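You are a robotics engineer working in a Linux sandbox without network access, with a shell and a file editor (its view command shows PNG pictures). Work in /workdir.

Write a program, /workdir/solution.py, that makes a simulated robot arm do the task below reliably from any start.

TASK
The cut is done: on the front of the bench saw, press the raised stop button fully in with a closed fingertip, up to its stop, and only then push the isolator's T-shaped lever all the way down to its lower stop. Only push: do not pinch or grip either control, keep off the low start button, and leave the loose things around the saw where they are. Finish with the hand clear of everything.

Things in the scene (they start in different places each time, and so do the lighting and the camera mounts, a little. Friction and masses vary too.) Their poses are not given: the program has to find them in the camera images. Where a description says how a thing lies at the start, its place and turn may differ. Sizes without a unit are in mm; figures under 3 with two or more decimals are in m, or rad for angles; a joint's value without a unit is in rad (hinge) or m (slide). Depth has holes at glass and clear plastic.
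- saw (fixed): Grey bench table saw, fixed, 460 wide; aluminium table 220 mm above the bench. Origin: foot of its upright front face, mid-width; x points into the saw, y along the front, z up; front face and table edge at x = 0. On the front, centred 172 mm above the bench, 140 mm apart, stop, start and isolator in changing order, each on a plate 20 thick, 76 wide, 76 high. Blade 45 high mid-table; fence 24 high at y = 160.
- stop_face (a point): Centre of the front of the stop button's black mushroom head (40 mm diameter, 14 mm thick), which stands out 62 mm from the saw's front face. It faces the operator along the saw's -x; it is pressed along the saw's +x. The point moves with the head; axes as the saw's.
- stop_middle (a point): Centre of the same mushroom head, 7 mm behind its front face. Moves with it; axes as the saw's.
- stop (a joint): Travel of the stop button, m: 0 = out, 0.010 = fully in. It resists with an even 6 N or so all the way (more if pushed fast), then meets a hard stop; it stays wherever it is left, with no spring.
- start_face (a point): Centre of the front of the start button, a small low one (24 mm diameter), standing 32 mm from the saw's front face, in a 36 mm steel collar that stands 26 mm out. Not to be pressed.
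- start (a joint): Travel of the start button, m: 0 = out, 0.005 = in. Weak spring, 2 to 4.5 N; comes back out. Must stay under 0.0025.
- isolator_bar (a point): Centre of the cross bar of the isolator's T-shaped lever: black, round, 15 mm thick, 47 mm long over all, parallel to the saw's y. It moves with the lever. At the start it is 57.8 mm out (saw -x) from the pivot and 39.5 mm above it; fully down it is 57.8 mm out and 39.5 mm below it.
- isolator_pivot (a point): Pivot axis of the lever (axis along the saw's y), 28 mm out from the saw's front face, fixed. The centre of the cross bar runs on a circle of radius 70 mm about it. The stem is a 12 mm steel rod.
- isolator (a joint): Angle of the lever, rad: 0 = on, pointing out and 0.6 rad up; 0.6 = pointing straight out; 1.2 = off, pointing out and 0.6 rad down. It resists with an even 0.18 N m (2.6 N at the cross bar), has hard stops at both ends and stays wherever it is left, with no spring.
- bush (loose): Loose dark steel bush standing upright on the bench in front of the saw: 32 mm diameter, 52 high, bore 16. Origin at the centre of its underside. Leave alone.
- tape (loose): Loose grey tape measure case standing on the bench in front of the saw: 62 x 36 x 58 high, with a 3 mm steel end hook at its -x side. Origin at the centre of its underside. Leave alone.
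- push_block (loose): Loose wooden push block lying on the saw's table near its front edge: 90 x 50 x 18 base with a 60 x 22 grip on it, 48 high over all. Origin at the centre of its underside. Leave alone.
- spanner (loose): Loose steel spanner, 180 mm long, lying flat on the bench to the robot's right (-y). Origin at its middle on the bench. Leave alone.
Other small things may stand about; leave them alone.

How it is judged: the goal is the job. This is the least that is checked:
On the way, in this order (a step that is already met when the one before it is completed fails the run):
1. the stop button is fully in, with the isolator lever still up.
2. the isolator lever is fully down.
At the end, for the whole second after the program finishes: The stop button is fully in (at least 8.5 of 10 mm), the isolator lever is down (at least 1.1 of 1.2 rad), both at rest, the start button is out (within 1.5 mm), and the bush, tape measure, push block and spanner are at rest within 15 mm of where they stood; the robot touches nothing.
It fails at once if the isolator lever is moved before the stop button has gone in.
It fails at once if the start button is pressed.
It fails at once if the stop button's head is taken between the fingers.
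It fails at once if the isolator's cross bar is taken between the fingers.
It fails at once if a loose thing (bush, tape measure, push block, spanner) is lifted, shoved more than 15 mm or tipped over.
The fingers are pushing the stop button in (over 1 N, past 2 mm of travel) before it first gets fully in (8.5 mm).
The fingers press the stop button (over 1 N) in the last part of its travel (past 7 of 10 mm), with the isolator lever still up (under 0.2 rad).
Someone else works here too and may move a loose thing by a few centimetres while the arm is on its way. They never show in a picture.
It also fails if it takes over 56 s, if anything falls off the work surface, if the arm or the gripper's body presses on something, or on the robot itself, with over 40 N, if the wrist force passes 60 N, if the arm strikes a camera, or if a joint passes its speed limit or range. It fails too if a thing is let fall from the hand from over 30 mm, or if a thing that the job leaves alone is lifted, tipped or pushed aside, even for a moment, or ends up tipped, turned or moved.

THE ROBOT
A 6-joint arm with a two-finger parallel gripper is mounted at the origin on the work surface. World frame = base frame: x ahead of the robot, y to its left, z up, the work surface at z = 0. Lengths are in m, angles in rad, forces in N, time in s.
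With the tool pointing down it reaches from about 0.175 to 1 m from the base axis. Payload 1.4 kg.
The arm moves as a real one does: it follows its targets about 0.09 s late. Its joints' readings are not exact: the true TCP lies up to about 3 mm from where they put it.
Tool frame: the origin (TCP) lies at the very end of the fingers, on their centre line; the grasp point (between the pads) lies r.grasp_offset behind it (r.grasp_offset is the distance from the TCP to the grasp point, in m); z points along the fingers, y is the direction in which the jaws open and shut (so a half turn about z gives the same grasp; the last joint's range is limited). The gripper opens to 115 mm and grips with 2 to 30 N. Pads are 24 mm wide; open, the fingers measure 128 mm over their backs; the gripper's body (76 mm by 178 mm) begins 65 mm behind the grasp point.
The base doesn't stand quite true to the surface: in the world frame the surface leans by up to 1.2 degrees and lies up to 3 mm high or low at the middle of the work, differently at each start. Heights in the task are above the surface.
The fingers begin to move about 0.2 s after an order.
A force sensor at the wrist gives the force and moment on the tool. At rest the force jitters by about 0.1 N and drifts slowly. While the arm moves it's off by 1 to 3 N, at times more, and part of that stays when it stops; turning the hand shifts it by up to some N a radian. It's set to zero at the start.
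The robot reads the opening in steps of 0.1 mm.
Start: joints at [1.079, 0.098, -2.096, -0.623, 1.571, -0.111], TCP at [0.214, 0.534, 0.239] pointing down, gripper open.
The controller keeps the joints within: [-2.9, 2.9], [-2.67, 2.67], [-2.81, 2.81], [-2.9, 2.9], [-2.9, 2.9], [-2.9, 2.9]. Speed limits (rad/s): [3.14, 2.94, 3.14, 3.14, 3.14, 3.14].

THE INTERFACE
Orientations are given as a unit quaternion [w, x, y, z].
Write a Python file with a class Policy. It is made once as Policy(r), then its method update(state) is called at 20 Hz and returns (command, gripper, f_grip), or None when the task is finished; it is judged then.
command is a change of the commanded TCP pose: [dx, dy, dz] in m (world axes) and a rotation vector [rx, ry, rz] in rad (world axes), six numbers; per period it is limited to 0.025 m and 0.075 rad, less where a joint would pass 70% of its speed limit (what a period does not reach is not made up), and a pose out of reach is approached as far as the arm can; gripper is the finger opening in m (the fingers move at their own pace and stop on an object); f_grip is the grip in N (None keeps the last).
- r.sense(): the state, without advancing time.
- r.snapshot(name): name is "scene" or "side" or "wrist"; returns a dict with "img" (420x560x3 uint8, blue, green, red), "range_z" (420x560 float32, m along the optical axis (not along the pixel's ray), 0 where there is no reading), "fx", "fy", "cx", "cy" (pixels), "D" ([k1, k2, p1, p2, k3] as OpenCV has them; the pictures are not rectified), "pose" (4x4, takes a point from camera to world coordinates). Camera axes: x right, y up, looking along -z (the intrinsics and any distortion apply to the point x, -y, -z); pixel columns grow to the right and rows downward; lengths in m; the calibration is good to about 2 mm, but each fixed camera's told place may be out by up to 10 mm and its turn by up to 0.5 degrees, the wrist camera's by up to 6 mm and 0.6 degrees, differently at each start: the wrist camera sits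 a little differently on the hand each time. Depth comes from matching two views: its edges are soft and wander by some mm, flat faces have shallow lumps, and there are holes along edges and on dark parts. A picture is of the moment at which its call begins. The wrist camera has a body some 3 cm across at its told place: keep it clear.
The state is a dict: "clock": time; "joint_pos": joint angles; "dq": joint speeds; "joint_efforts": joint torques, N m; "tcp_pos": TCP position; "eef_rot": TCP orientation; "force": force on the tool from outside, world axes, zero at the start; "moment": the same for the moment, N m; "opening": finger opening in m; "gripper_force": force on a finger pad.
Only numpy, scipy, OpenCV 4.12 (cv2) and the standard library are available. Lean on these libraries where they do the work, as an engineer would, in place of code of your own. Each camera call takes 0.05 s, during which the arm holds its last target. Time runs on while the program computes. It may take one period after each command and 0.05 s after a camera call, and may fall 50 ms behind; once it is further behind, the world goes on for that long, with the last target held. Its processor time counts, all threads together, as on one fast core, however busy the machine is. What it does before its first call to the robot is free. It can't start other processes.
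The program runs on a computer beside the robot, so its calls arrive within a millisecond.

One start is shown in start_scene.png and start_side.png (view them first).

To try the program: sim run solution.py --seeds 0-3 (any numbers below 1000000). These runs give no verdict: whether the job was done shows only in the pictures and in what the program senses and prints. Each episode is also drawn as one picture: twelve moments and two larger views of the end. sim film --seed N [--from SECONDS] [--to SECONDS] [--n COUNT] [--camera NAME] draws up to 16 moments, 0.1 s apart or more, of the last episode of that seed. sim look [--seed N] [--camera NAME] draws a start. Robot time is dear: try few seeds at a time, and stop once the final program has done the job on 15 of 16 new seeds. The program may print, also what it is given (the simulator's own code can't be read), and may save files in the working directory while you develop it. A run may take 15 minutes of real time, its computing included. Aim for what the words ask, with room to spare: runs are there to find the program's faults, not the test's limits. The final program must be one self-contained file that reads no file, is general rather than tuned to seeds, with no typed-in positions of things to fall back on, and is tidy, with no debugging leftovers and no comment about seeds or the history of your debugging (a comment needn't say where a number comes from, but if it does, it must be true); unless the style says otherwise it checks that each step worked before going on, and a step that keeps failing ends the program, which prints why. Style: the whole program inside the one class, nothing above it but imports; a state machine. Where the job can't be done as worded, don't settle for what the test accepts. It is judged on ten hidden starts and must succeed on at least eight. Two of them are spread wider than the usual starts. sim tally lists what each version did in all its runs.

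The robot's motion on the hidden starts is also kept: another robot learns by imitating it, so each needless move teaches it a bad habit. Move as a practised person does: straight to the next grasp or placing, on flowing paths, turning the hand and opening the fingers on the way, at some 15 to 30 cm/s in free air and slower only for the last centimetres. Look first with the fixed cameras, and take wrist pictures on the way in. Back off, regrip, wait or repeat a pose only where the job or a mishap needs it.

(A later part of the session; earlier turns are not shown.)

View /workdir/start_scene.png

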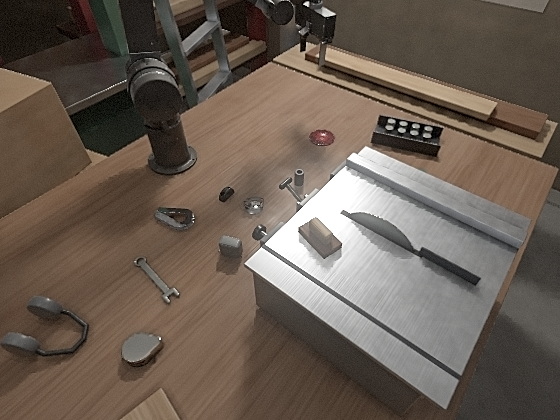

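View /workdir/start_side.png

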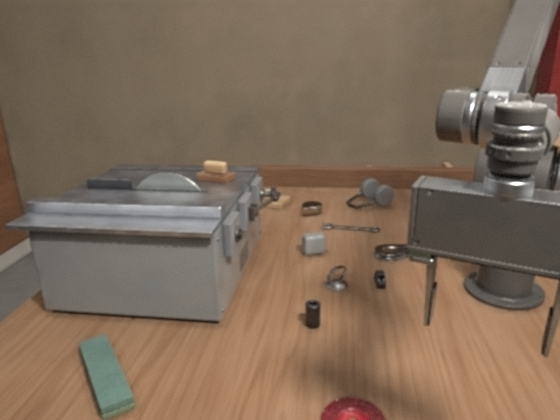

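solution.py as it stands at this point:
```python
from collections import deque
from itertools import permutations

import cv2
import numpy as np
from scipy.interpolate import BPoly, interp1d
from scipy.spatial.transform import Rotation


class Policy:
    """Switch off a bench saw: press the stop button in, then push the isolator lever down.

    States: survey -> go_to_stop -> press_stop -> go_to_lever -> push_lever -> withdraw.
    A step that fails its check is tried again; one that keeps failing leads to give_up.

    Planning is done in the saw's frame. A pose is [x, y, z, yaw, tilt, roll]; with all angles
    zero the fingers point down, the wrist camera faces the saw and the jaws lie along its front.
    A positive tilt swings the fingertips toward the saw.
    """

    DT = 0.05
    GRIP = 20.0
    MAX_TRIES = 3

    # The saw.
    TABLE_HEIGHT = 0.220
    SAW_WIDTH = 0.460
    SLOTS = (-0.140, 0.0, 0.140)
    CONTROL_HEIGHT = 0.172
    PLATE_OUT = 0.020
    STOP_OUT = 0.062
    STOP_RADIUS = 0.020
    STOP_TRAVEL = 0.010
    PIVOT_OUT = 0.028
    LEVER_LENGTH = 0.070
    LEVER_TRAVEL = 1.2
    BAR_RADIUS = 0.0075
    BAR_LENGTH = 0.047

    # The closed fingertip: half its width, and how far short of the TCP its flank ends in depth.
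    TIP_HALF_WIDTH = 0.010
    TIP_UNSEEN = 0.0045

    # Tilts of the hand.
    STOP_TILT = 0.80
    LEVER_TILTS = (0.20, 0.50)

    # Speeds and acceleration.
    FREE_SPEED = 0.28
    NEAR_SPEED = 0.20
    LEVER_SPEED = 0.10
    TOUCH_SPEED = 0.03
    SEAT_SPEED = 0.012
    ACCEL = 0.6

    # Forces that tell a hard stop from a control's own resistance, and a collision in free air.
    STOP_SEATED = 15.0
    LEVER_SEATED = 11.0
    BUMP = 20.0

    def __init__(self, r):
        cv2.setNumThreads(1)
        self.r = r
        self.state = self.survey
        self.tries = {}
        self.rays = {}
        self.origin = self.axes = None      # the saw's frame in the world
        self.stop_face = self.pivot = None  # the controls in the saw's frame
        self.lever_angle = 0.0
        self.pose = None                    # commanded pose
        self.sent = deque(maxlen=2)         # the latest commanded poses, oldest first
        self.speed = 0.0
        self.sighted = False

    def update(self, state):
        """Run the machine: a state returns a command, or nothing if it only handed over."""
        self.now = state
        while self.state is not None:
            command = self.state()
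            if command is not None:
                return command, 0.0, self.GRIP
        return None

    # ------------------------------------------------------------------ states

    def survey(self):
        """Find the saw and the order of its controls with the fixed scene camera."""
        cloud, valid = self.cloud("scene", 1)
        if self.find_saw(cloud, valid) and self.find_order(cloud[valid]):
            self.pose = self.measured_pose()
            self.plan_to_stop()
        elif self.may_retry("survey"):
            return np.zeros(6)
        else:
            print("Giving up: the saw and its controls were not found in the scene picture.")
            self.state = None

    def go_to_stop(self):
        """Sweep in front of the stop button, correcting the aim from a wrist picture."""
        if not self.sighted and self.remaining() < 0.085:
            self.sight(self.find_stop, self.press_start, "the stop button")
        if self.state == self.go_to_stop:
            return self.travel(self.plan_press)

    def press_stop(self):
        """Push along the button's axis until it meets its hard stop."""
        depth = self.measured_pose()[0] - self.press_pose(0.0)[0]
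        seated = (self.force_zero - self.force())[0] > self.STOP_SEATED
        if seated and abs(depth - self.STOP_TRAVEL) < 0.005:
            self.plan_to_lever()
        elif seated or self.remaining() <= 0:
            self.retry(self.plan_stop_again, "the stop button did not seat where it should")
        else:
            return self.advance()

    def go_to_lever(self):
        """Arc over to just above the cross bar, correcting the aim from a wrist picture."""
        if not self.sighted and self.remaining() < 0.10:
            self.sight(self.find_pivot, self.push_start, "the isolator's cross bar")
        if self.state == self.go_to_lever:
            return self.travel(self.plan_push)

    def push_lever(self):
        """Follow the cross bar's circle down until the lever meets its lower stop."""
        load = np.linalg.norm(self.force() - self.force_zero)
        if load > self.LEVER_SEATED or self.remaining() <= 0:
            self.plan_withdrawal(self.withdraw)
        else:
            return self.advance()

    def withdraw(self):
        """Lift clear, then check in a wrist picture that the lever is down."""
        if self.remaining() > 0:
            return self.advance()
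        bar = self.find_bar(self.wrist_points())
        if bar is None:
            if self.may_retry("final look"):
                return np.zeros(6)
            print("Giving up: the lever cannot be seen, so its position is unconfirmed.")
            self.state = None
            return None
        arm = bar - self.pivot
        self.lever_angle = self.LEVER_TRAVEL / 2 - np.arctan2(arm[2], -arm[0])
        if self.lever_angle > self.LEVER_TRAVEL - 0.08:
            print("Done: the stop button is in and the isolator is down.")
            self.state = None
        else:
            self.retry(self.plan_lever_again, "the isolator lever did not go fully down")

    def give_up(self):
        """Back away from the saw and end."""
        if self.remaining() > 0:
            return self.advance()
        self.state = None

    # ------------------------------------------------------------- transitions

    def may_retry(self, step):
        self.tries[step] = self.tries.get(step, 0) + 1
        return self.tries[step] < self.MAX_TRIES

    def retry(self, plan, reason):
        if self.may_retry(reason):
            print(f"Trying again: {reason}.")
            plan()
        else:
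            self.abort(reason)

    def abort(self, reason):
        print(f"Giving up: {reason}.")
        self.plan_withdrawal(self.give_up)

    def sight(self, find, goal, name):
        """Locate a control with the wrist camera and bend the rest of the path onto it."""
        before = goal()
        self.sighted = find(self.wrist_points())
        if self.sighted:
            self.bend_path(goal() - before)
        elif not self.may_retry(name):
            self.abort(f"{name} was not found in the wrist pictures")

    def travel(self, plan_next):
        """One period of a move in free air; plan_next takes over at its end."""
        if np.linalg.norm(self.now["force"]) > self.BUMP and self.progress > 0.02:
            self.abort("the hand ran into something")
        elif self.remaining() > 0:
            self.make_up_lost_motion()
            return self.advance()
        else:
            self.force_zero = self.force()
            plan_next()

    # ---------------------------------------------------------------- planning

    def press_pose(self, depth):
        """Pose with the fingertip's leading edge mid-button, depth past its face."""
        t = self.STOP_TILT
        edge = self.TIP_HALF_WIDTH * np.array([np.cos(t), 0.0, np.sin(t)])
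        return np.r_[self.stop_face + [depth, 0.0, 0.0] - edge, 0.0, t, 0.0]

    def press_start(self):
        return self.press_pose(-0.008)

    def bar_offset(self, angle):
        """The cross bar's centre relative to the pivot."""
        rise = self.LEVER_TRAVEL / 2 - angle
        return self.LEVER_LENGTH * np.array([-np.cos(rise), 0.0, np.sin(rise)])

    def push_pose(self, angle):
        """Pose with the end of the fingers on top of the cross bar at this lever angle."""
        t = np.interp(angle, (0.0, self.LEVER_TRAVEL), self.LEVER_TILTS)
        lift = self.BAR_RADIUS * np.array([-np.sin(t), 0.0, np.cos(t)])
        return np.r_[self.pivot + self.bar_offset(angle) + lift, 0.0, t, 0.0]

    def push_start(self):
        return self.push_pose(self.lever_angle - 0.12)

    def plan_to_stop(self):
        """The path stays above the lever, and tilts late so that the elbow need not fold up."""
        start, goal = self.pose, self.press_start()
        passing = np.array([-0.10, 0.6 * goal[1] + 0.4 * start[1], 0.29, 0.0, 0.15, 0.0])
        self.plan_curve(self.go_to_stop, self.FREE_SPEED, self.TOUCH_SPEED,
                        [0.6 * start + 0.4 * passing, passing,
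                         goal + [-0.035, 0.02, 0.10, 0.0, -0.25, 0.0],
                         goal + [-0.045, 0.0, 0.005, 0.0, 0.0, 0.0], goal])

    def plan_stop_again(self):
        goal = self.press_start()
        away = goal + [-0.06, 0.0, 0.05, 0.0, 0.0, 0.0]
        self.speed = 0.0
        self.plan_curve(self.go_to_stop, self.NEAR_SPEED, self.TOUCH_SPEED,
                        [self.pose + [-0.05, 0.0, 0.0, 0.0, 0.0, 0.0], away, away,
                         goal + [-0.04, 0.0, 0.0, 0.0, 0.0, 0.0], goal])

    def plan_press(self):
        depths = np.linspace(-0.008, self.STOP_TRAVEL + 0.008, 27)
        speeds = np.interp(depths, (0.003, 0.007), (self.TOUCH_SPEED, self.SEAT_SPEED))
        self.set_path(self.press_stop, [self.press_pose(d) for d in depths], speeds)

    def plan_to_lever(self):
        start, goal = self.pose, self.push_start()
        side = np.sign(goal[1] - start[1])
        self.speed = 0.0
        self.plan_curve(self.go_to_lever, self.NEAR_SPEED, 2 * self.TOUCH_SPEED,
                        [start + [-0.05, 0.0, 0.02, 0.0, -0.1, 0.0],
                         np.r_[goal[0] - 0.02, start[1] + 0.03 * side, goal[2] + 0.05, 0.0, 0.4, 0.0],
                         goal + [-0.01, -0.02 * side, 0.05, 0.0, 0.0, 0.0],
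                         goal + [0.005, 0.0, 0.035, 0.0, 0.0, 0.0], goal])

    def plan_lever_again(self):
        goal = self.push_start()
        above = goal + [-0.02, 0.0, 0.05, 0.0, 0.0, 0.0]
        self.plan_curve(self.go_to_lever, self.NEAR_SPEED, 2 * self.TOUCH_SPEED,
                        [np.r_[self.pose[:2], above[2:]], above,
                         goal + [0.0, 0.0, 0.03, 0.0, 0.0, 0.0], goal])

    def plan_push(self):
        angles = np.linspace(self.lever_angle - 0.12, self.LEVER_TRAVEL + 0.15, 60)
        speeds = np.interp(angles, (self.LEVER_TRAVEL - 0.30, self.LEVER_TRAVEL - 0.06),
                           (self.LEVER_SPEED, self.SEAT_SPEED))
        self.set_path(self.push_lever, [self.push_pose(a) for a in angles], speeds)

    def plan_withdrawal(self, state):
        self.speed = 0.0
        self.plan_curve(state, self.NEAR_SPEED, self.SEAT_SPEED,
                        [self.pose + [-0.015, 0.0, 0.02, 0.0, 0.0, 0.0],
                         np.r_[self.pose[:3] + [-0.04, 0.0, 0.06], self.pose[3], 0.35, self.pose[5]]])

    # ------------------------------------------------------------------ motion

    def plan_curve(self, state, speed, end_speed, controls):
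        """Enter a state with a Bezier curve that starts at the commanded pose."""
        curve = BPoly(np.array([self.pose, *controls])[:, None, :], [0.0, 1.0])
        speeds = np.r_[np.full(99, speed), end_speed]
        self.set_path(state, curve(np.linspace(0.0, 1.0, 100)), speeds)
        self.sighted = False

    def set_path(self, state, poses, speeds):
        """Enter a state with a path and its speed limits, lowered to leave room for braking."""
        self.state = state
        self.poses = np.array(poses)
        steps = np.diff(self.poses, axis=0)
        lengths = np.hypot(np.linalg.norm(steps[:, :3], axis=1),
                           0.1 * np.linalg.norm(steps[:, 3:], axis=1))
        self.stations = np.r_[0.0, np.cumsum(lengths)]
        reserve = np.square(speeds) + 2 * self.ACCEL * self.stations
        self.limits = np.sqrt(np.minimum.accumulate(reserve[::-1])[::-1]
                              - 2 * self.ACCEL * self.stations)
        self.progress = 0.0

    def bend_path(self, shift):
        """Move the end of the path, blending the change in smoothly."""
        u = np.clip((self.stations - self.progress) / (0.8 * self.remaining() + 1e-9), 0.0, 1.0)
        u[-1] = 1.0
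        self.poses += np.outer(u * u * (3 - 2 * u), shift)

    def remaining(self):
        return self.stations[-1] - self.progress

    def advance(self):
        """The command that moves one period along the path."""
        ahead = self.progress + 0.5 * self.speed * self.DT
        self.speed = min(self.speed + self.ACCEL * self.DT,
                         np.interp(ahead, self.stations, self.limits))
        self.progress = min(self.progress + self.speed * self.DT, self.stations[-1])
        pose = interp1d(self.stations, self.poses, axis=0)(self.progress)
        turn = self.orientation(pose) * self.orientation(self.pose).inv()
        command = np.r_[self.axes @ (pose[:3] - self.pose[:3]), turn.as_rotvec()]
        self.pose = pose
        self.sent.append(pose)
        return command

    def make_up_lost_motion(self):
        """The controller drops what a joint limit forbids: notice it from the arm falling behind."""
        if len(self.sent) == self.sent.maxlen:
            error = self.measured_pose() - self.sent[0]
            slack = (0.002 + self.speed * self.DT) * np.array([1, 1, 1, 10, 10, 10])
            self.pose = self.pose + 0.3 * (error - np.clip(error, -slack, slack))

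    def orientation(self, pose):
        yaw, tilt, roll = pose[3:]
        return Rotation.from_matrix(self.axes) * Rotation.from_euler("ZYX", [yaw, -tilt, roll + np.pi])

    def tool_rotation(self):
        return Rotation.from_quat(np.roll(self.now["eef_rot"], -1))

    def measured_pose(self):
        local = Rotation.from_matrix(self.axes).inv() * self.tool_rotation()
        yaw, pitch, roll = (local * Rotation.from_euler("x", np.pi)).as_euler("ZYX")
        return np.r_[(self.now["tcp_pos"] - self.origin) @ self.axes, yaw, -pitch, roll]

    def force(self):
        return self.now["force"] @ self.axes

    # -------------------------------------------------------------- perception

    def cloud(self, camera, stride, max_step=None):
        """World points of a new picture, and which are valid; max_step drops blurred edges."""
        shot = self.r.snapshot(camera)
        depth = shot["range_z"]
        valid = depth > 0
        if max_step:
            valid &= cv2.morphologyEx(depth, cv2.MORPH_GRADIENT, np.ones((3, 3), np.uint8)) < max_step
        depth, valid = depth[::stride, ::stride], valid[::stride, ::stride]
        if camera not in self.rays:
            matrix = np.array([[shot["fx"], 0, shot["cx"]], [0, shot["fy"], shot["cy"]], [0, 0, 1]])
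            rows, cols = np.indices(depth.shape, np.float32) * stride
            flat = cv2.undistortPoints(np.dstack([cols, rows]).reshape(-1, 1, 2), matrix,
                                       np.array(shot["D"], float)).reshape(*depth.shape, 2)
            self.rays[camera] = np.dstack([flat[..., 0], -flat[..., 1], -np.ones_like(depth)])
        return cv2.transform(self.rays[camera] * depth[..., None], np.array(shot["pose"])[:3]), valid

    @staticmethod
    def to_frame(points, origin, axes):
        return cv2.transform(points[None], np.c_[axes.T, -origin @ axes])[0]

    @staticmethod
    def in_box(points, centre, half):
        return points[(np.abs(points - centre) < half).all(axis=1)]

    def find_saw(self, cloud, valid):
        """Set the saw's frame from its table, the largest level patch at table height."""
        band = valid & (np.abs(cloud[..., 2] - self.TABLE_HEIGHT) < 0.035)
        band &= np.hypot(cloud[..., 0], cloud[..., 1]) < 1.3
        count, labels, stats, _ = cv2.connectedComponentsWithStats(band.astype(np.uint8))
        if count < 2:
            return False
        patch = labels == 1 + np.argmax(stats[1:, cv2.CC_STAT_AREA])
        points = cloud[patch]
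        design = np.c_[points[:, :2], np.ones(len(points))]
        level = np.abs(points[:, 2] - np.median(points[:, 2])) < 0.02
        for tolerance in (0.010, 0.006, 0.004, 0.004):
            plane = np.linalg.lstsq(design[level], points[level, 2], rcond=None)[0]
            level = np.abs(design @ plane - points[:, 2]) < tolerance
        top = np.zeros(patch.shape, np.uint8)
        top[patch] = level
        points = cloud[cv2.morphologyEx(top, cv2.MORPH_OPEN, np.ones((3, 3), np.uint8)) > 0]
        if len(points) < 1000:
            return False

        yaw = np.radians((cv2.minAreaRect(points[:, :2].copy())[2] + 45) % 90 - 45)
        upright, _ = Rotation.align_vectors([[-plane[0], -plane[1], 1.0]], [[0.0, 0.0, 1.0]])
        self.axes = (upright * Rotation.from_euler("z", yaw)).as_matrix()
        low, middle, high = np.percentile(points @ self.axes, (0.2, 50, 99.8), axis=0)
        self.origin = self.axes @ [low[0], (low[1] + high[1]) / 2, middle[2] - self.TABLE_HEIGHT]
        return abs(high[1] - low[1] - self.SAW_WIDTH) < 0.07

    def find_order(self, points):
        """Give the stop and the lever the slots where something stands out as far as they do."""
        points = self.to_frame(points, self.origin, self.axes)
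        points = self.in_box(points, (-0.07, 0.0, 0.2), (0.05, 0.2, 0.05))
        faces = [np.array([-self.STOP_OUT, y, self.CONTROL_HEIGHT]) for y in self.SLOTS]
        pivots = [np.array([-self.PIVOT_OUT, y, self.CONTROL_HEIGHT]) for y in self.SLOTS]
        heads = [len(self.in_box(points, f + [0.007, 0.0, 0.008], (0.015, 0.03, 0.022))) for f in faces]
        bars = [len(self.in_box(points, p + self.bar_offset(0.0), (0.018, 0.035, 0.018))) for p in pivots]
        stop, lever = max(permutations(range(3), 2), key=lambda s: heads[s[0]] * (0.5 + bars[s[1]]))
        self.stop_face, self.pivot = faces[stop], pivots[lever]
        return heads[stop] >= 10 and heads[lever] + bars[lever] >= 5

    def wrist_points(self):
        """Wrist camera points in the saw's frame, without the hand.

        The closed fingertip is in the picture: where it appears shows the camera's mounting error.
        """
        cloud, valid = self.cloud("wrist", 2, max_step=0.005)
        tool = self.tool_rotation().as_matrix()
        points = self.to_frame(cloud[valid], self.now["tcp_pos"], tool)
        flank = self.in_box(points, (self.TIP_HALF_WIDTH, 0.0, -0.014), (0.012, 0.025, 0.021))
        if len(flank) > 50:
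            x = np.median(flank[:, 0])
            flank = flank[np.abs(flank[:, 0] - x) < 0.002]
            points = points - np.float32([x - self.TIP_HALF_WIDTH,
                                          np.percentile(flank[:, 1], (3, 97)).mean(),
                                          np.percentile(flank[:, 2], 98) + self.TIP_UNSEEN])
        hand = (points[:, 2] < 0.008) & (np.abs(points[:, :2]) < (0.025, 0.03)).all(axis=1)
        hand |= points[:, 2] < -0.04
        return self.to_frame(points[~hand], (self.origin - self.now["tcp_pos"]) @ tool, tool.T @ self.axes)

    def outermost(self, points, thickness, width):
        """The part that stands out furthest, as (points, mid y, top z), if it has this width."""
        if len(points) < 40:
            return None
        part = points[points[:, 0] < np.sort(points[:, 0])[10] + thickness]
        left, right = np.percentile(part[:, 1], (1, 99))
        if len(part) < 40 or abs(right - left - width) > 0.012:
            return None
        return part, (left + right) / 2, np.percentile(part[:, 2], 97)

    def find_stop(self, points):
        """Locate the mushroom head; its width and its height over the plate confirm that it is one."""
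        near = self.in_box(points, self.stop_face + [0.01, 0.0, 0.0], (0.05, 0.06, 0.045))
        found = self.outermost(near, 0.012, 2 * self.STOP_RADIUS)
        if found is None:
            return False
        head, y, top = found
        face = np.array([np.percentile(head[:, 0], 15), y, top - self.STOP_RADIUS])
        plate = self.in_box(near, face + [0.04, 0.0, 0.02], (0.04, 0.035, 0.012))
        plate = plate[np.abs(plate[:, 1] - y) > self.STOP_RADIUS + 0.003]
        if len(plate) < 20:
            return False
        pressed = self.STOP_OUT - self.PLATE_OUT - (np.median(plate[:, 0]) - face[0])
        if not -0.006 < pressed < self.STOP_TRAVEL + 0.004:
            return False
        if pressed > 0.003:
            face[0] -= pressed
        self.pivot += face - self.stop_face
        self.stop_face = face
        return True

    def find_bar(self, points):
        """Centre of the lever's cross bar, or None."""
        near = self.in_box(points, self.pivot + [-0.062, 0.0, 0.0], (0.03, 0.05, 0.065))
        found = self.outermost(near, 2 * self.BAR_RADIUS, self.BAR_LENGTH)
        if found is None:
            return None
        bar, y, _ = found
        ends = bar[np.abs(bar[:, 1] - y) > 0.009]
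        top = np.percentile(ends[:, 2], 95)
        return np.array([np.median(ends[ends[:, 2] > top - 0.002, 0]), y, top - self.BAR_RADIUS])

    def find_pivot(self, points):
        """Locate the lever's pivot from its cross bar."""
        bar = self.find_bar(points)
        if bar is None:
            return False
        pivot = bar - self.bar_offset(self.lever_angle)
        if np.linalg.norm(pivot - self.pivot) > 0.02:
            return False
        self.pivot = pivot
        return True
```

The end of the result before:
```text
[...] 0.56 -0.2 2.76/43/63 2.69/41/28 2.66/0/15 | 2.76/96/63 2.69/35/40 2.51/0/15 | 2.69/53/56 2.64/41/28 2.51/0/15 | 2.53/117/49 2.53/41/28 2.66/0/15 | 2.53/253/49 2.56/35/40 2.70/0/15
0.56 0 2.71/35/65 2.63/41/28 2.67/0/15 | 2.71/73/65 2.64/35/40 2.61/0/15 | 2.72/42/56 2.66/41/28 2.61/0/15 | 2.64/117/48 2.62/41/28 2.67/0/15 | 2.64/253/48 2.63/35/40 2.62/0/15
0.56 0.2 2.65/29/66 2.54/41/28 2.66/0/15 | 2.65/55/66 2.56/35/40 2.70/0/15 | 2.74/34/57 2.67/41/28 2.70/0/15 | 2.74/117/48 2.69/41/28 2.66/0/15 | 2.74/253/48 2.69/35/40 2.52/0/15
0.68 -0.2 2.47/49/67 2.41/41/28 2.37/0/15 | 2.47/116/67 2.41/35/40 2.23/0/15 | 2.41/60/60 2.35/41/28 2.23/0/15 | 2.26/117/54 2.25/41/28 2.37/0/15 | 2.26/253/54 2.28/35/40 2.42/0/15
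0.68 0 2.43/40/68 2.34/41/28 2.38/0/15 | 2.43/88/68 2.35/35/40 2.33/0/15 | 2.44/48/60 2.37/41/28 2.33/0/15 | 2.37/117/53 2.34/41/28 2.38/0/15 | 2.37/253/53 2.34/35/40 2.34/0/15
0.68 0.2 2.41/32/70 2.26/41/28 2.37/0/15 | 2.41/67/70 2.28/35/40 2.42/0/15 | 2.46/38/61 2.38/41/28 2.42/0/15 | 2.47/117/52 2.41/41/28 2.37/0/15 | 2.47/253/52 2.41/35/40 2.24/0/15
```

```bash
cd /workdir; sed -i 's/start\[1\], 0.29, 0.0, 0.15/start[1], 0.32, 0.0, 0.15/; s/goal + \[-0.035, 0.02, 0.10, 0.0, -0.25, 0.0\]/goal + [-0.035, 0.02, 0.12, 0.0, -0.25, 0.0]/' solution.py; python off.py | tail -9
cat > wrap.txt <<'E'

import pickle
Base=Policy
class Rec:
    def __init__(s,r): s.r=r; s.pics=[]
    def snapshot(s,n):
        d=s.r.snapshot(n); s.pics.append((n,d,s.P.now)); return d
class Policy(Base):
    def __init__(s,r):
        super().__init__(Rec(r)); s.r.P=s; s.log=[]
    def update(s,st):
        a=s.state.__name__
        o=super().update(st)
        b=s.state.__name__ if s.state else None
        if s.pose is not None:
            m=s.measured_pose()
            s.log.append(dict(t=st['clock'],s=a,m=m,c=s.pose.copy(),f=s.force(),q=st['joint_pos'],stop=s.press_pose(0),piv=s.pivot.copy(),end=s.push_pose(1.2),f0=getattr(s,'force_zero',0)))
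        if o is None:
            L=s.log;P=[l for l in L if l['s']=='press_stop'];K=[l for l in L if l['s']=='push_lever']
            try: print('origin',s.origin.round(3),'yaw %.2f'%np.arctan2(s.axes[1,0],s.axes[0,0]),'stop',s.stop_face.round(3),'piv',s.pivot.round(3),'\n seat depth %.1f'%(1e3*(P[-1]['m'][0]-P[-1]['stop'][0])),'lever end',((K[-1]['m']-K[-1]['end'])[:3]*1e3).round(1),'angle %.3f'%s.lever_angle,'elbow %.2f'%max(-l['q'][2] for l in L),s.tries)
            except Exception as e: print(e)
            s.r.pics.append(('side',s.r.r.snapshot('side'),st))
            pickle.dump(dict(log=L,pics=s.r.pics,o=s.origin,R=s.axes),open('d/run_%d.pkl'%int(s.origin[0]*1e5),'wb'))
        return o
E
cat solution.py wrap.txt > dbg.py; sim run dbg.py --seeds 0-2
cat > lg.py <<'E'
import pickle,sys,numpy as np
np.set_printoptions(suppress=True,linewidth=200)
L=pickle.load(open(sys.argv[1],'rb'))['log']
for i,l in enumerate(L):
    near=[x['s'] for x in L[max(0,i-5):i+3]]
    if 'press_stop' in near: print('%.2f'%l['t'],l['s'],((l['m']-l['stop'])[:3]*1e3).round(1),round((l['c']-l['stop'])[0]*1e3,1),l['f'].round(1))
    elif 'push_lever' in near: print('%.2f'%l['t'],l['s'],((l['m']-l['end'])[:3]*1e3).round(1),round((l['c']-l['end'])[2]*1e3,1),l['f'].round(1))
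E
python lg.py $(ls d/run*|head -1)
```

```text
0.53 -0.2 2.83/50/63 2.76/41/28 2.73/0/15 | 2.83/101/63 2.76/35/40 2.58/0/15 | 2.76/60/56 2.71/41/28 2.58/0/15 | 2.60/116/49 2.60/41/28 2.73/0/15 | 2.60/253/49 2.63/35/40 2.76/0/15
0.53 0 2.77/43/65 2.70/41/28 2.74/0/15 | 2.77/81/65 2.70/35/40 2.68/0/15 | 2.79/51/56 2.74/41/28 2.68/0/15 | 2.70/117/48 2.68/41/28 2.74/0/15 | 2.70/253/48 2.70/35/40 2.68/0/15
0.53 0.2 2.70/38/66 2.61/41/28 2.73/0/15 | 2.70/67/66 2.63/35/40 2.76/0/15 | 2.81/44/57 2.74/41/28 2.76/0/15 | 2.80/117/48 2.76/41/28 2.73/0/15 | 2.80/253/48 2.76/35/40 2.58/0/15
0.56 -0.2 2.76/51/64 2.69/41/28 2.66/0/15 | 2.76/105/64 2.69/35/40 2.51/0/15 | 2.69/61/56 2.64/41/28 2.51/0/15 | 2.53/116/50 2.53/41/28 2.66/0/15 | 2.53/253/50 2.56/35/40 2.70/0/15
0.56 0 2.70/43/65 2.63/41/28 2.67/0/15 | 2.70/84/65 2.64/35/40 2.61/0/15 | 2.72/52/57 2.66/41/28 2.61/0/15 | 2.64/117/49 2.62/41/28 2.67/0/15 | 2.64/253/49 2.63/35/40 2.62/0/15
0.56 0.2 2.64/38/67 2.54/41/28 2.66/0/15 | 2.64/69/67 2.56/35/40 2.70/0/15 | 2.74/44/57 2.67/41/28 2.70/0/15 | 2.74/117/48 2.69/41/28 2.66/0/15 | 2.74/253/48 2.69/35/40 2.52/0/15
0.68 -0.2 2.47/56/68 2.41/41/28 2.37/0/15 | 2.47/123/68 2.41/35/40 2.23/0/15 | 2.41/67/61 2.35/41/28 2.23/0/15 | 2.26/116/55 2.25/41/28 2.37/0/15 | 2.26/253/55 2.28/35/40 2.42/0/15
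0.68 0 2.43/47/69 2.34/41/28 2.38/0/15 | 2.43/98/69 2.35/35/40 2.33/0/15 | 2.44/56/61 2.37/41/28 2.33/0/15 | 2.37/117/54 2.34/41/28 2.38/0/15 | 2.37/253/54 2.34/35/40 2.34/0/15
0.68 0.2 2.39/40/70 2.26/41/28 2.37/0/15 | 2.39/78/70 2.28/35/40 2.42/0/15 | 2.45/47/62 2.38/41/28 2.42/0/15 | 2.47/117/53 2.41/41/28 2.37/0/15 | 2.47/253/53 2.41/35/40 2.24/0/15
seed 0: ran (8.97 s, 0.17 s of it while the program computed)
  peaks (forces smoothed over 0.04 s; joint_speed as a share of its limit): {'wrist_N': 21.44, 'joint_speed': 0.71}
  printed:
    Done: the stop button is in and the isolator is down.
    origin [0.582 0.014 0.013] yaw 0.08 stop [-0.062  0.008  0.158] piv [-0.027 -0.132  0.159] 
     seat depth 9.3 lever end [-2.1  2.4  1.4] angle 1.181 elbow 2.67 {}
seed 1: ran (10.17 s, 0.07 s of it while the program computed)
  peaks (forces smoothed over 0.04 s; joint_speed as a share of its limit): {'wrist_N': 24.84, 'joint_speed': 0.69}
  printed:
    Trying again: the isolator lever did not go fully down.
    Done: the stop button is in and the isolator is down.
    origin [0.593 0.07  0.   ] yaw 0.01 stop [-0.071  0.152  0.167] piv [-0.038  0.013  0.167] 
     seat depth 10.7 lever end [-0.9  0.8  0.4] angle 1.184 elbow 2.60 {'the isolator lever did not go fully down': 1}
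seed 2: ran (9.17 s, 0.12 s of it while the program computed)
  peaks (forces smoothed over 0.04 s; joint_speed as a share of its limit): {'wrist_N': 20.82, 'joint_speed': 0.7}
  printed:
    Done: the stop button is in and the isolator is down.
    origin [ 0.564 -0.029 -0.   ] yaw -0.00 stop [-0.065  0.     0.169] piv [-0.031  0.138  0.169] 
     seat depth 10.1 lever end [-1.   2.2  0.8] angle 1.190 elbow 2.73 {}
seed 0 drawn, picture: /workdir/pics/film_12_0.png
seed 1 drawn, picture: /workdir/pics/film_12_1.png
seed 2 drawn, picture: /workdir/pics/film_12_2.png
3 run
3.12 go_to_stop [-15.8   0.8  -7.8] -8.0 [-1.5 -1.2 -1.8]
3.17 go_to_stop [-11.8   0.7  -6.5] -6.5 [-1.  -1.5 -0.9]
3.23 press_stop [-8.9  1.1 -2.5] -5.0 [-1.2 -1.3 -0.5]
3.27 press_stop [-7.2  1.6  1.8] -3.5 [-1.5 -1.  -0.5]
3.33 press_stop [-5.9  2.1  5. ] -2.0 [-1.5 -1.1  0.3]
3.38 press_stop [-4.4  2.5  6.4] -0.5 [-1.7 -0.9  0.4]
3.42 press_stop [-2.8  2.6  6.3] 1.0 [-1.7 -1.1 -0.3]
3.48 press_stop [-1.1  2.7  5.7] 2.5 [-1.9 -1.  -0.1]
3.52 press_stop [0.4 2.7 5.1] 3.9 [-8.1 -1.1  5. ]
3.58 press_stop [1.8 2.7 4.8] 5.1 [-8.  -1.   6.8]
3.62 press_stop [3.2 2.7 4.4] 6.0 [-8.1 -1.6  6.7]
3.67 press_stop [4.5 2.7 4.1] 6.7 [-8.2 -1.5  6.6]
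3.73 press_stop [5.6 2.7 4.1] 7.3 [-8.3 -1.3  6.8]
3.77 press_stop [6.5 2.7 4.1] 7.9 [-8.3 -0.9  7.1]
3.83 press_stop [7.2 2.7 4. ] 8.5 [-8.1 -0.9  6.8]
3.88 press_stop [7.7 2.7 3.8] 9.1 [-8.  -0.9  6.5]
3.92 press_stop [8.2 2.7 3.7] 9.7 [-7.9 -1.   6.7]
3.98 press_stop [8.8 2.8 3.7] 10.3 [-7.9 -1.   6.6]
4.03 press_stop [9.4 2.7 3.6] 10.9 [-7.8 -1.3  6.5]
4.08 press_stop [9.9 2.7 3.6] 11.5 [-12.4  -1.1   8. ]
4.12 press_stop [10.1  2.8  3.6] 10.2 [-18.3  -1.2   9.8]
4.17 go_to_lever [10.1  2.8  3.5] 7.5 [-19.6  -1.7  11.3]
4.22 go_to_lever [10.   2.8  3.4] 3.7 [-18.2  -1.6  11.8]
4.28 go_to_lever [9.4 2.8 3.1] -0.9 [-2.9 -1.   2.4]
4.33 go_to_lever [7.2 3.  1.7] -5.9 [-0.4 -1.2 -1.3]
4.38 go_to_lever [3.4 3.4 2.5] -11.0 [-1.6 -1.2 -0.7]
5.53 go_to_lever [ 10.3   1.9 104.1] 86.5 [-1.9 -0.2  0.1]
5.58 go_to_lever [ 9.4  3.  95.4] 82.8 [-1.6  0.1 -0.1]
5.62 push_lever [ 7.7  3.  87.7] 78.7 [-1.2 -0.7 -0.3]
5.67 push_lever [ 5.7  2.7 82.2] 74.8 [-0.8 -1.2 -0.8]
5.72 push_lever [ 4.   2.5 79.4] 70.6 [-3.8 -0.6  5.3]
5.78 push_lever [ 2.7  2.5 78. ] 66.4 [ 0.3 -0.6  2.8]
5.83 push_lever [ 1.   2.5 76. ] 62.0 [ 0.2 -0.9  2.8]
5.88 push_lever [-1.5  2.4 72.2] 57.5 [ 0.1 -1.4  2.6]
5.92 push_lever [-4.1  2.4 67.5] 52.9 [-1.1 -1.4  2.7]
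5.97 push_lever [-6.3  2.3 62.6] 48.2 [-4.1 -0.6  3.6]
6.03 push_lever [-8.1  2.3 57.4] 43.6 [-7.1 -1.   4.9]
6.08 push_lever [-9.7  2.3 52.2] 38.8 [-9.1 -1.2  4.9]
6.12 push_lever [-10.8   2.2  47.1] 34.1 [-9.1 -1.7  4.1]
6.17 push_lever [-11.6   2.2  42. ] 29.4 [-9.8 -1.3  3.7]
6.22 push_lever [-11.9   2.2  37. ] 24.8 [-8.9 -1.6  2.9]
6.28 push_lever [-11.7   2.2  32.2] 20.2 [-7.9 -2.4  2.2]
6.33 push_lever [-11.    2.2  27.6] 16.0 [-7.1 -1.2  2. ]
6.38 push_lever [-10.    2.2  23. ] 12.8 [-6.7 -0.8  1.7]
6.42 push_lever [-8.9  2.2 18.3] 10.3 [-6.2 -1.5  1.5]
6.47 push_lever [-7.8  2.1 13.5] 8.4 [-3.1 -0.7  1.9]
6.53 push_lever [-6.6  2.1  9.7] 6.9 [-0.3 -1.1  2.3]
6.58 push_lever [-5.5  2.   6.9] 5.8 [-0.8 -0.7  2. ]
6.62 push_lever [-4.6  2.   5. ] 4.9 [-2.3 -0.9  2.1]
6.67 push_lever [-4.   2.   3.7] 4.2 [-3.  -0.9  1.4]
6.72 push_lever [-3.6  2.   2.9] 3.6 [-3.5 -0.6  1. ]
6.78 push_lever [-3.2  2.   2.3] 3.0 [-4.3 -1.   0.8]
6.83 push_lever [-2.9  2.1  1.9] 2.5 [-4.5 -1.2  1.1]
6.88 push_lever [-2.4  2.1  1.7] 2.0 [-4.6 -1.2  1.4]
6.92 push_lever [-1.8  2.1  1.5] 1.6 [-4.7 -1.1  1.1]
6.97 push_lever [-1.3  2.2  1.1] 1.1 [-5.  -1.3  0.9]
7.03 push_lever [-1.   2.2  0.8] 2.3 [-11.1  -1.5   5.8]
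7.08 withdraw [-0.8  2.2  0.5] 4.7 [-16.7  -2.1  10.7]
7.12 withdraw [-0.8  2.2  0.5] 8.3 [-14.   -2.1  11.4]
7.17 withdraw [-1.3  2.2  0.9] 13.2 [-0.7 -1.   1.7]
7.22 withdraw [-3.2  2.1  1.7] 19.3 [-1.  -0.9 -0.7]
7.28 withdraw [-6.1  1.9  4.5] 26.7 [-1.  -1.6  0.2]
```

```bash
cd /workdir; cat > lg2.py <<'E'
import pickle,sys,numpy as np
np.set_printoptions(suppress=True,linewidth=200)
L=pickle.load(open(sys.argv[1],'rb'))['log']
for i in range(2,len(L)):
    l,p=L[i],L[i-1];dt=l['t']-p['t']
    if l['s'][:2]=='go': print('%.2f'%l['t'],(l['m'][:3]*1e3).round(0),l['m'][3:5].round(2),'v%.2f'%(np.linalg.norm(l['m'][:3]-p['m'][:3])/dt),'err',((l['m']-L[i-2]['c'])*1e3).round(0),((l['q']-p['q'])/dt).round(1))
E
python lg2.py $(ls d/run*|head -1)
```

View /workdir/pics/film_12_2.png

```text
0.28 [-350.  567.  228.] [ 1.19 -0.02] v0.01 err [-1.  1. -0.  3. -0. -0.] [-0. -0. -0.  0.  0.  0.]
0.33 [-349.  566.  228.] [ 1.19 -0.02] v0.03 err [-1.  2. -0.  6. -1. -0.] [-0. -0. -0. -0.  0.  0.]
0.38 [-347.  564.  229.] [ 1.18 -0.02] v0.06 err [-2.  3. -1.  9. -2. -0.] [-0.1 -0.1 -0.1 -0.   0.   0.1]
0.42 [-344.  560.  230.] [ 1.16 -0.02] v0.10 err [-2.  4. -1. 11. -2. -0.] [-0.2 -0.1 -0.1 -0.   0.   0.1]
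0.47 [-341.  555.  231.] [ 1.15 -0.02] v0.13 err [-3.  5. -1. 14. -3. -0.] [-0.2 -0.2 -0.2 -0.   0.   0.1]
0.53 [-336.  548.  233.] [ 1.12 -0.01] v0.16 err [-4.  5. -2. 16. -3. -0.] [-0.3 -0.2 -0.2 -0.   0.   0.2]
0.57 [-331.  541.  235.] [ 1.1  -0.01] v0.19 err [-4.  5. -2. 18. -3. -0.] [-0.3 -0.3 -0.2 -0.   0.   0.2]
0.62 [-325.  532.  237.] [ 1.07 -0.  ] v0.22 err [-5.  6. -1. 21. -3. -0.] [-0.4 -0.3 -0.3 -0.   0.   0.2]
0.68 [-318.  523.  240.] [1.04 0.  ] v0.24 err [-5.  7. -1. 23. -3. -0.] [-0.4 -0.4 -0.3 -0.   0.   0.2]
0.72 [-311.  512.  243.] [1.   0.01] v0.26 err [-5.  7. -1. 25. -3. -0.] [-0.5 -0.4 -0.3 -0.   0.   0.3]
0.78 [-303.  501.  246.] [0.97 0.01] v0.27 err [-5.  7. -1. 24. -3. -0.] [-0.5 -0.4 -0.3 -0.   0.   0.2]
0.82 [-295.  490.  249.] [0.93 0.02] v0.27 err [-5.  7. -1. 24. -3. -0.] [-0.5 -0.4 -0.3 -0.   0.   0.2]
0.88 [-288.  479.  251.] [0.89 0.03] v0.27 err [-5.  7. -1. 24. -3. -1.] [-0.5 -0.4 -0.3 -0.   0.   0.2]
0.93 [-281.  468.  254.] [0.86 0.04] v0.27 err [-5.  7. -1. 23. -3. -0.] [-0.5 -0.4 -0.3 -0.   0.   0.2]
0.97 [-273.  457.  256.] [0.82 0.04] v0.27 err [-5.  7. -0. 23. -3. -0.] [-0.5 -0.4 -0.3 -0.1  0.   0.2]
1.02 [-266.  445.  259.] [0.79 0.05] v0.27 err [-5.  7. -0. 23. -3. -0.] [-0.5 -0.4 -0.3 -0.1  0.   0.2]
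1.07 [-259.  434.  261.] [0.75 0.06] v0.27 err [-5.  7. -0. 22. -3. -0.] [-0.5 -0.4 -0.3 -0.1  0.   0.2]
1.12 [-252.  423.  263.] [0.72 0.07] v0.27 err [-5.  7. -0. 22. -3. -0.] [-0.5 -0.3 -0.3 -0.1 -0.   0.2]
1.18 [-245.  411.  265.] [0.69 0.08] v0.27 err [-5.  7. -0. 22. -4.  0.] [-0.5 -0.3 -0.3 -0.1 -0.   0.1]
1.23 [-239.  400.  267.] [0.66 0.09] v0.27 err [-4.  8.  0. 21. -4.  0.] [-0.5 -0.3 -0.3 -0.1 -0.   0.1]
1.27 [-232.  388.  269.] [0.62 0.1 ] v0.27 err [-4.  8.  0. 21. -4.  0.] [-0.5 -0.3 -0.3 -0.1 -0.   0.1]
1.32 [-225.  376.  271.] [0.59 0.11] v0.27 err [-4.  8.  0. 21. -4.  0.] [-0.6 -0.3 -0.3 -0.2 -0.   0.1]
1.38 [-219.  364.  272.] [0.56 0.12] v0.27 err [-4.  8.  0. 20. -4.  0.] [-0.6 -0.3 -0.3 -0.2 -0.   0.1]
1.43 [-213.  352.  274.] [0.53 0.13] v0.27 err [-4.  8.  1. 20. -5.  0.] [-0.6 -0.3 -0.3 -0.2 -0.   0.1]
1.48 [-207.  340.  275.] [0.5  0.14] v0.27 err [-4.  8.  1. 20. -5.  0.] [-0.6 -0.3 -0.3 -0.2 -0.   0. ]
1.52 [-201.  328.  276.] [0.47 0.15] v0.27 err [-4.  8.  1. 19. -5.  0.] [-0.6 -0.3 -0.3 -0.2 -0.   0. ]
1.57 [-195.  316.  277.] [0.44 0.17] v0.27 err [-4.  8.  1. 19. -5.  0.] [-0.6 -0.2 -0.3 -0.3 -0.   0. ]
1.62 [-189.  303.  278.] [0.41 0.18] v0.27 err [-4.  8.  1. 18. -6.  1.] [-0.6 -0.2 -0.3 -0.3 -0.  -0. ]
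1.68 [-184.  291.  279.] [0.38 0.2 ] v0.27 err [-4.  8.  1. 17. -6.  1.] [-0.6 -0.2 -0.3 -0.3 -0.  -0. ]
1.73 [-178.  278.  279.] [0.36 0.21] v0.27 err [-4.  8.  2. 17. -6.  1.] [-0.6 -0.2 -0.3 -0.4  0.  -0.1]
1.77 [-173.  266.  280.] [0.33 0.23] v0.27 err [-3.  8.  2. 16. -6.  0.] [-0.6 -0.2 -0.3 -0.4 -0.  -0.1]
1.82 [-168.  253.  280.] [0.3  0.24] v0.27 err [-3.  8.  2. 16. -7.  0.] [-0.6 -0.1 -0.3 -0.5  0.  -0.1]
1.88 [-163.  240.  279.] [0.28 0.26] v0.27 err [-3.  8.  2. 15. -7.  0.] [-0.6 -0.1 -0.3 -0.5  0.  -0.1]
1.93 [-159.  227.  279.] [0.26 0.28] v0.27 err [-3.  8.  3. 15. -7.  0.] [-0.6 -0.1 -0.3 -0.6  0.  -0.1]
1.98 [-154.  215.  278.] [0.23 0.3 ] v0.27 err [-3.  9.  3. 14. -7.  0.] [-0.6 -0.  -0.3 -0.6  0.  -0.2]
2.02 [-150.  202.  277.] [0.21 0.32] v0.27 err [-3.  9.  3. 13. -8.  0.] [-0.6 -0.  -0.3 -0.7  0.1 -0.2]
2.08 [-146.  189.  276.] [0.19 0.34] v0.27 err [-3.  9.  4. 13. -7.  0.] [-0.6  0.  -0.3 -0.8  0.1 -0.2]
2.12 [-142.  176.  275.] [0.17 0.36] v0.27 err [-3.  9.  5. 12. -6.  0.] [-0.7  0.1 -0.3 -0.8  0.1 -0.2]
2.17 [-138.  163.  273.] [0.15 0.38] v0.27 err [-2.  9.  6. 12. -6.  0.] [-0.7  0.2 -0.3 -0.9  0.1 -0.2]
2.23 [-134.  150.  271.] [0.13 0.41] v0.27 err [-2.  9.  6. 11. -6.  0.] [-0.7  0.2 -0.3 -1.   0.1 -0.3]
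2.27 [-131.  137.  268.] [0.11 0.43] v0.27 err [-2.  9.  7. 10. -6.  0.] [-0.7  0.3 -0.3 -1.1  0.1 -0.3]
2.33 [-128.  124.  265.] [0.1  0.46] v0.27 err [-2.  9.  7. 10. -5. -0.] [-0.7  0.4 -0.3 -1.2  0.2 -0.3]
2.38 [-125.  111.  261.] [0.08 0.48] v0.27 err [-2.  9.  8.  9. -5. -0.] [-0.7  0.5 -0.3 -1.4  0.2 -0.3]
2.42 [-122.   99.  257.] [0.07 0.51] v0.27 err [-2.  8.  9.  8. -5. -1.] [-0.7  0.7 -0.3 -1.5  0.2 -0.3]
2.48 [-119.   86.  253.] [0.05 0.54] v0.27 err [-1.  8. 10.  8. -5. -1.] [-0.7  0.8 -0.3 -1.6  0.3 -0.3]
2.52 [-117.   74.  248.] [0.04 0.57] v0.27 err [-1.  8. 11.  7. -4. -1.] [-0.7  1.  -0.3 -1.8  0.3 -0.3]
2.58 [-115.   62.  242.] [0.03 0.6 ] v0.27 err [-1.  8. 12.  6. -4. -2.] [-0.7  1.2 -0.2 -2.   0.3 -0.3]
2.62 [-112.   51.  235.] [0.02 0.63] v0.27 err [-1.  8. 12.  5. -5. -2.] [-0.7  1.4 -0.2 -2.1  0.3 -0.3]
2.73 [-111.   33.  214.] [0.01 0.65] v0.27 err [ -2.   0.   0.  -7. -11.   1.] [-0.5  1.4 -0.1 -1.7  0.3 -0.2]
2.77 [-110.   29.  208.] [0.   0.66] v0.15 err [ -3.   5.   4.  -4. -31.   4.] [-0.3  1.   0.  -1.2  0.3 -0.2]
2.83 [-107.   23.  208.] [0.01 0.71] v0.14 err [ -2.   7.  14.   3. -17.  -1.] [-0.4  1.3  0.1 -2.   0.3 -0.2]
2.88 [-104.   16.  203.] [0.01 0.74] v0.18 err [-2.  7. 18.  5. -7. -5.] [-0.4  1.6  0.1 -2.1  0.3 -0.2]
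2.92 [-102.   10.  191.] [0.   0.76] v0.27 err [ -3.   5.  14.   1. -12.  -3.] [-0.3  1.7  0.2 -1.8  0.3 -0.1]
2.98 [-99.   6. 178.] [-0.    0.76] v0.28 err [ -5.   3.   7.  -5. -21.   1.] [-0.2  1.6  0.3 -1.4  0.2 -0.1]
3.02 [-96.   3. 166.] [-0.01  0.77] v0.25 err [ -6.   2.  -0.  -8. -27.   5.] [-0.1  1.3  0.4 -1.   0.1 -0. ]
3.08 [-92.   2. 157.] [-0.01  0.77] v0.19 err [ -6.   1.  -6. -10. -31.   7.] [-0.   0.8  0.3 -0.5  0.   0. ]
3.12 [-87.   1. 154.] [-0.01  0.77] v0.11 err [ -5.   1.  -8. -10. -29.   8.] [ 0.   0.4  0.3 -0.2  0.   0. ]
3.17 [-83.   1. 155.] [-0.01  0.78] v0.08 err [ -3.   1.  -7.  -8. -22.   6.] [ 0.   0.   0.2 -0.  -0.   0. ]
4.17 [-62.   3. 165.] [0.  0.8] v0.00 err [-1.  3.  3.  3. -2. -3.] [ 0. -0.  0.  0. -0.  0.]
4.22 [-62.   3. 165.] [0.  0.8] v0.00 err [-0.  3.  3.  3.  0. -3.] [ 0. -0. -0.  0. -0. -0.]
4.28 [-62.   3. 165.] [0.   0.79] v0.01 err [ 2.  3.  1.  3.  1. -2.] [-0.  -0.1 -0.   0.2  0.  -0. ]
4.33 [-64.   3. 164.] [0.   0.78] v0.05 err [ 3.  3. -2.  1. -4.  1.] [-0.  -0.2 -0.1  0.4  0.  -0. ]
4.38 [-68.   4. 164.] [0.   0.76] v0.08 err [ 4.  2. -5.  0. -4.  3.] [-0.  -0.4 -0.2  0.5 -0.  -0.1]
4.42 [-73.   5. 167.] [-0.    0.74] v0.11 err [ 4.  2. -8. -2. -4.  4.] [-0.  -0.7 -0.3  0.8 -0.1 -0.1]
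4.47 [-79.   6. 170.] [-0.    0.71] v0.14 err [  3.   1. -11.  -4.  -5.   6.] [ 0.  -1.  -0.4  1.2 -0.1 -0. ]
4.53 [-85.   8. 175.] [-0.01  0.68] v0.16 err [  2.  -0. -13.  -6.  -5.   7.] [ 0.1 -1.4 -0.3  1.7 -0.2 -0. ]
4.58 [-90.  11. 183.] [-0.01  0.65] v0.20 err [  1.  -1. -13.  -6.  -4.   6.] [ 0.2 -1.6 -0.3  2.  -0.2  0. ]
4.62 [-93.  16. 193.] [-0.    0.62] v0.23 err [  0.  -1. -11.  -5.   2.   5.] [ 0.3 -1.8 -0.1  2.1 -0.3  0.1]
4.67 [-95.  20. 204.] [-0.   0.6] v0.24 err [-0. -2. -7. -3. 10.  3.] [ 0.3 -1.7 -0.   2.2 -0.3  0.1]
4.72 [-97.  26. 214.] [-0.    0.57] v0.23 err [-0. -2. -5. -1. 17.  1.] [ 0.3 -1.6  0.1  2.2 -0.3  0.2]
4.78 [-98.  32. 223.] [-0.    0.54] v0.22 err [-0. -2. -2. -1. 21.  0.] [ 0.4 -1.4  0.2  2.1 -0.3  0.2]
4.83 [-99.  39. 231.] [0.   0.51] v0.21 err [-0. -3. -1.  0. 24. -0.] [ 0.4 -1.2  0.3  2.  -0.3  0.3]
4.88 [-99.  46. 238.] [0.   0.48] v0.20 err [-0. -3.  0.  0. 26. -0.] [ 0.4 -1.   0.4  1.9 -0.3  0.3]
4.92 [-99.  54. 244.] [0.   0.45] v0.20 err [-0. -3.  1.  1. 27. -0.] [ 0.5 -0.8  0.4  1.8 -0.3  0.3]
4.97 [-98.  62. 249.] [0.   0.42] v0.19 err [-1. -3.  2.  1. 27.  0.] [ 0.5 -0.6  0.5  1.6 -0.2  0.4]
5.08 [-95.  76. 259.] [0.01 0.37] v0.18 err [ 2.  2.  8.  5. 15.  0.] [ 0.4 -0.3  0.4  1.1 -0.2  0.3]
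5.12 [-94.  81. 260.] [0.   0.36] v0.09 err [ 1. -2.  6.  2. 27. -0.] [ 0.3 -0.1  0.3  0.7 -0.1  0.3]
5.17 [-96.  88. 257.] [-0.    0.32] v0.15 err [-2. -4.  1. -0. 18.  1.] [ 0.4 -0.   0.3  1.1 -0.1  0.4]
5.22 [-95.  96. 257.] [-0.    0.29] v0.17 err [-3. -4. -0. -1. 13.  1.] [ 0.4  0.   0.4  1.  -0.1  0.4]
5.28 [-93. 105. 259.] [0.   0.27] v0.19 err [-2. -4.  3.  0. 15.  1.] [ 0.4  0.1  0.5  0.8 -0.1  0.4]
5.33 [-89. 115. 261.] [0.   0.25] v0.20 err [-1. -4.  6.  1. 19.  2.] [ 0.4  0.2  0.4  0.6 -0.1  0.4]
5.38 [-86. 123. 260.] [0.   0.23] v0.19 err [ 0. -3. 10.  2. 20.  2.] [ 0.4  0.3  0.4  0.4 -0.1  0.4]
5.42 [-83. 131. 256.] [0.   0.22] v0.18 err [ 1. -2. 12.  3. 18.  2.] [ 0.3  0.4  0.2  0.1 -0.1  0.3]
5.47 [-82. 137. 249.] [0.   0.21] v0.18 err [ 2.  1. 12.  4. 11.  2.] [ 0.2  0.4  0.1 -0.2 -0.   0.2]
5.53 [-82. 140. 240.] [0.   0.21] v0.18 err [ 2.  2. 10.  4.  5.  2.] [ 0.1  0.4 -0.1 -0.3 -0.   0.1]
5.58 [-83. 141. 231.] [0.  0.2] v0.18 err [ 2.  3.  6.  4. -1.  1.] [ 0.1  0.4 -0.1 -0.4 -0.   0.1]
```

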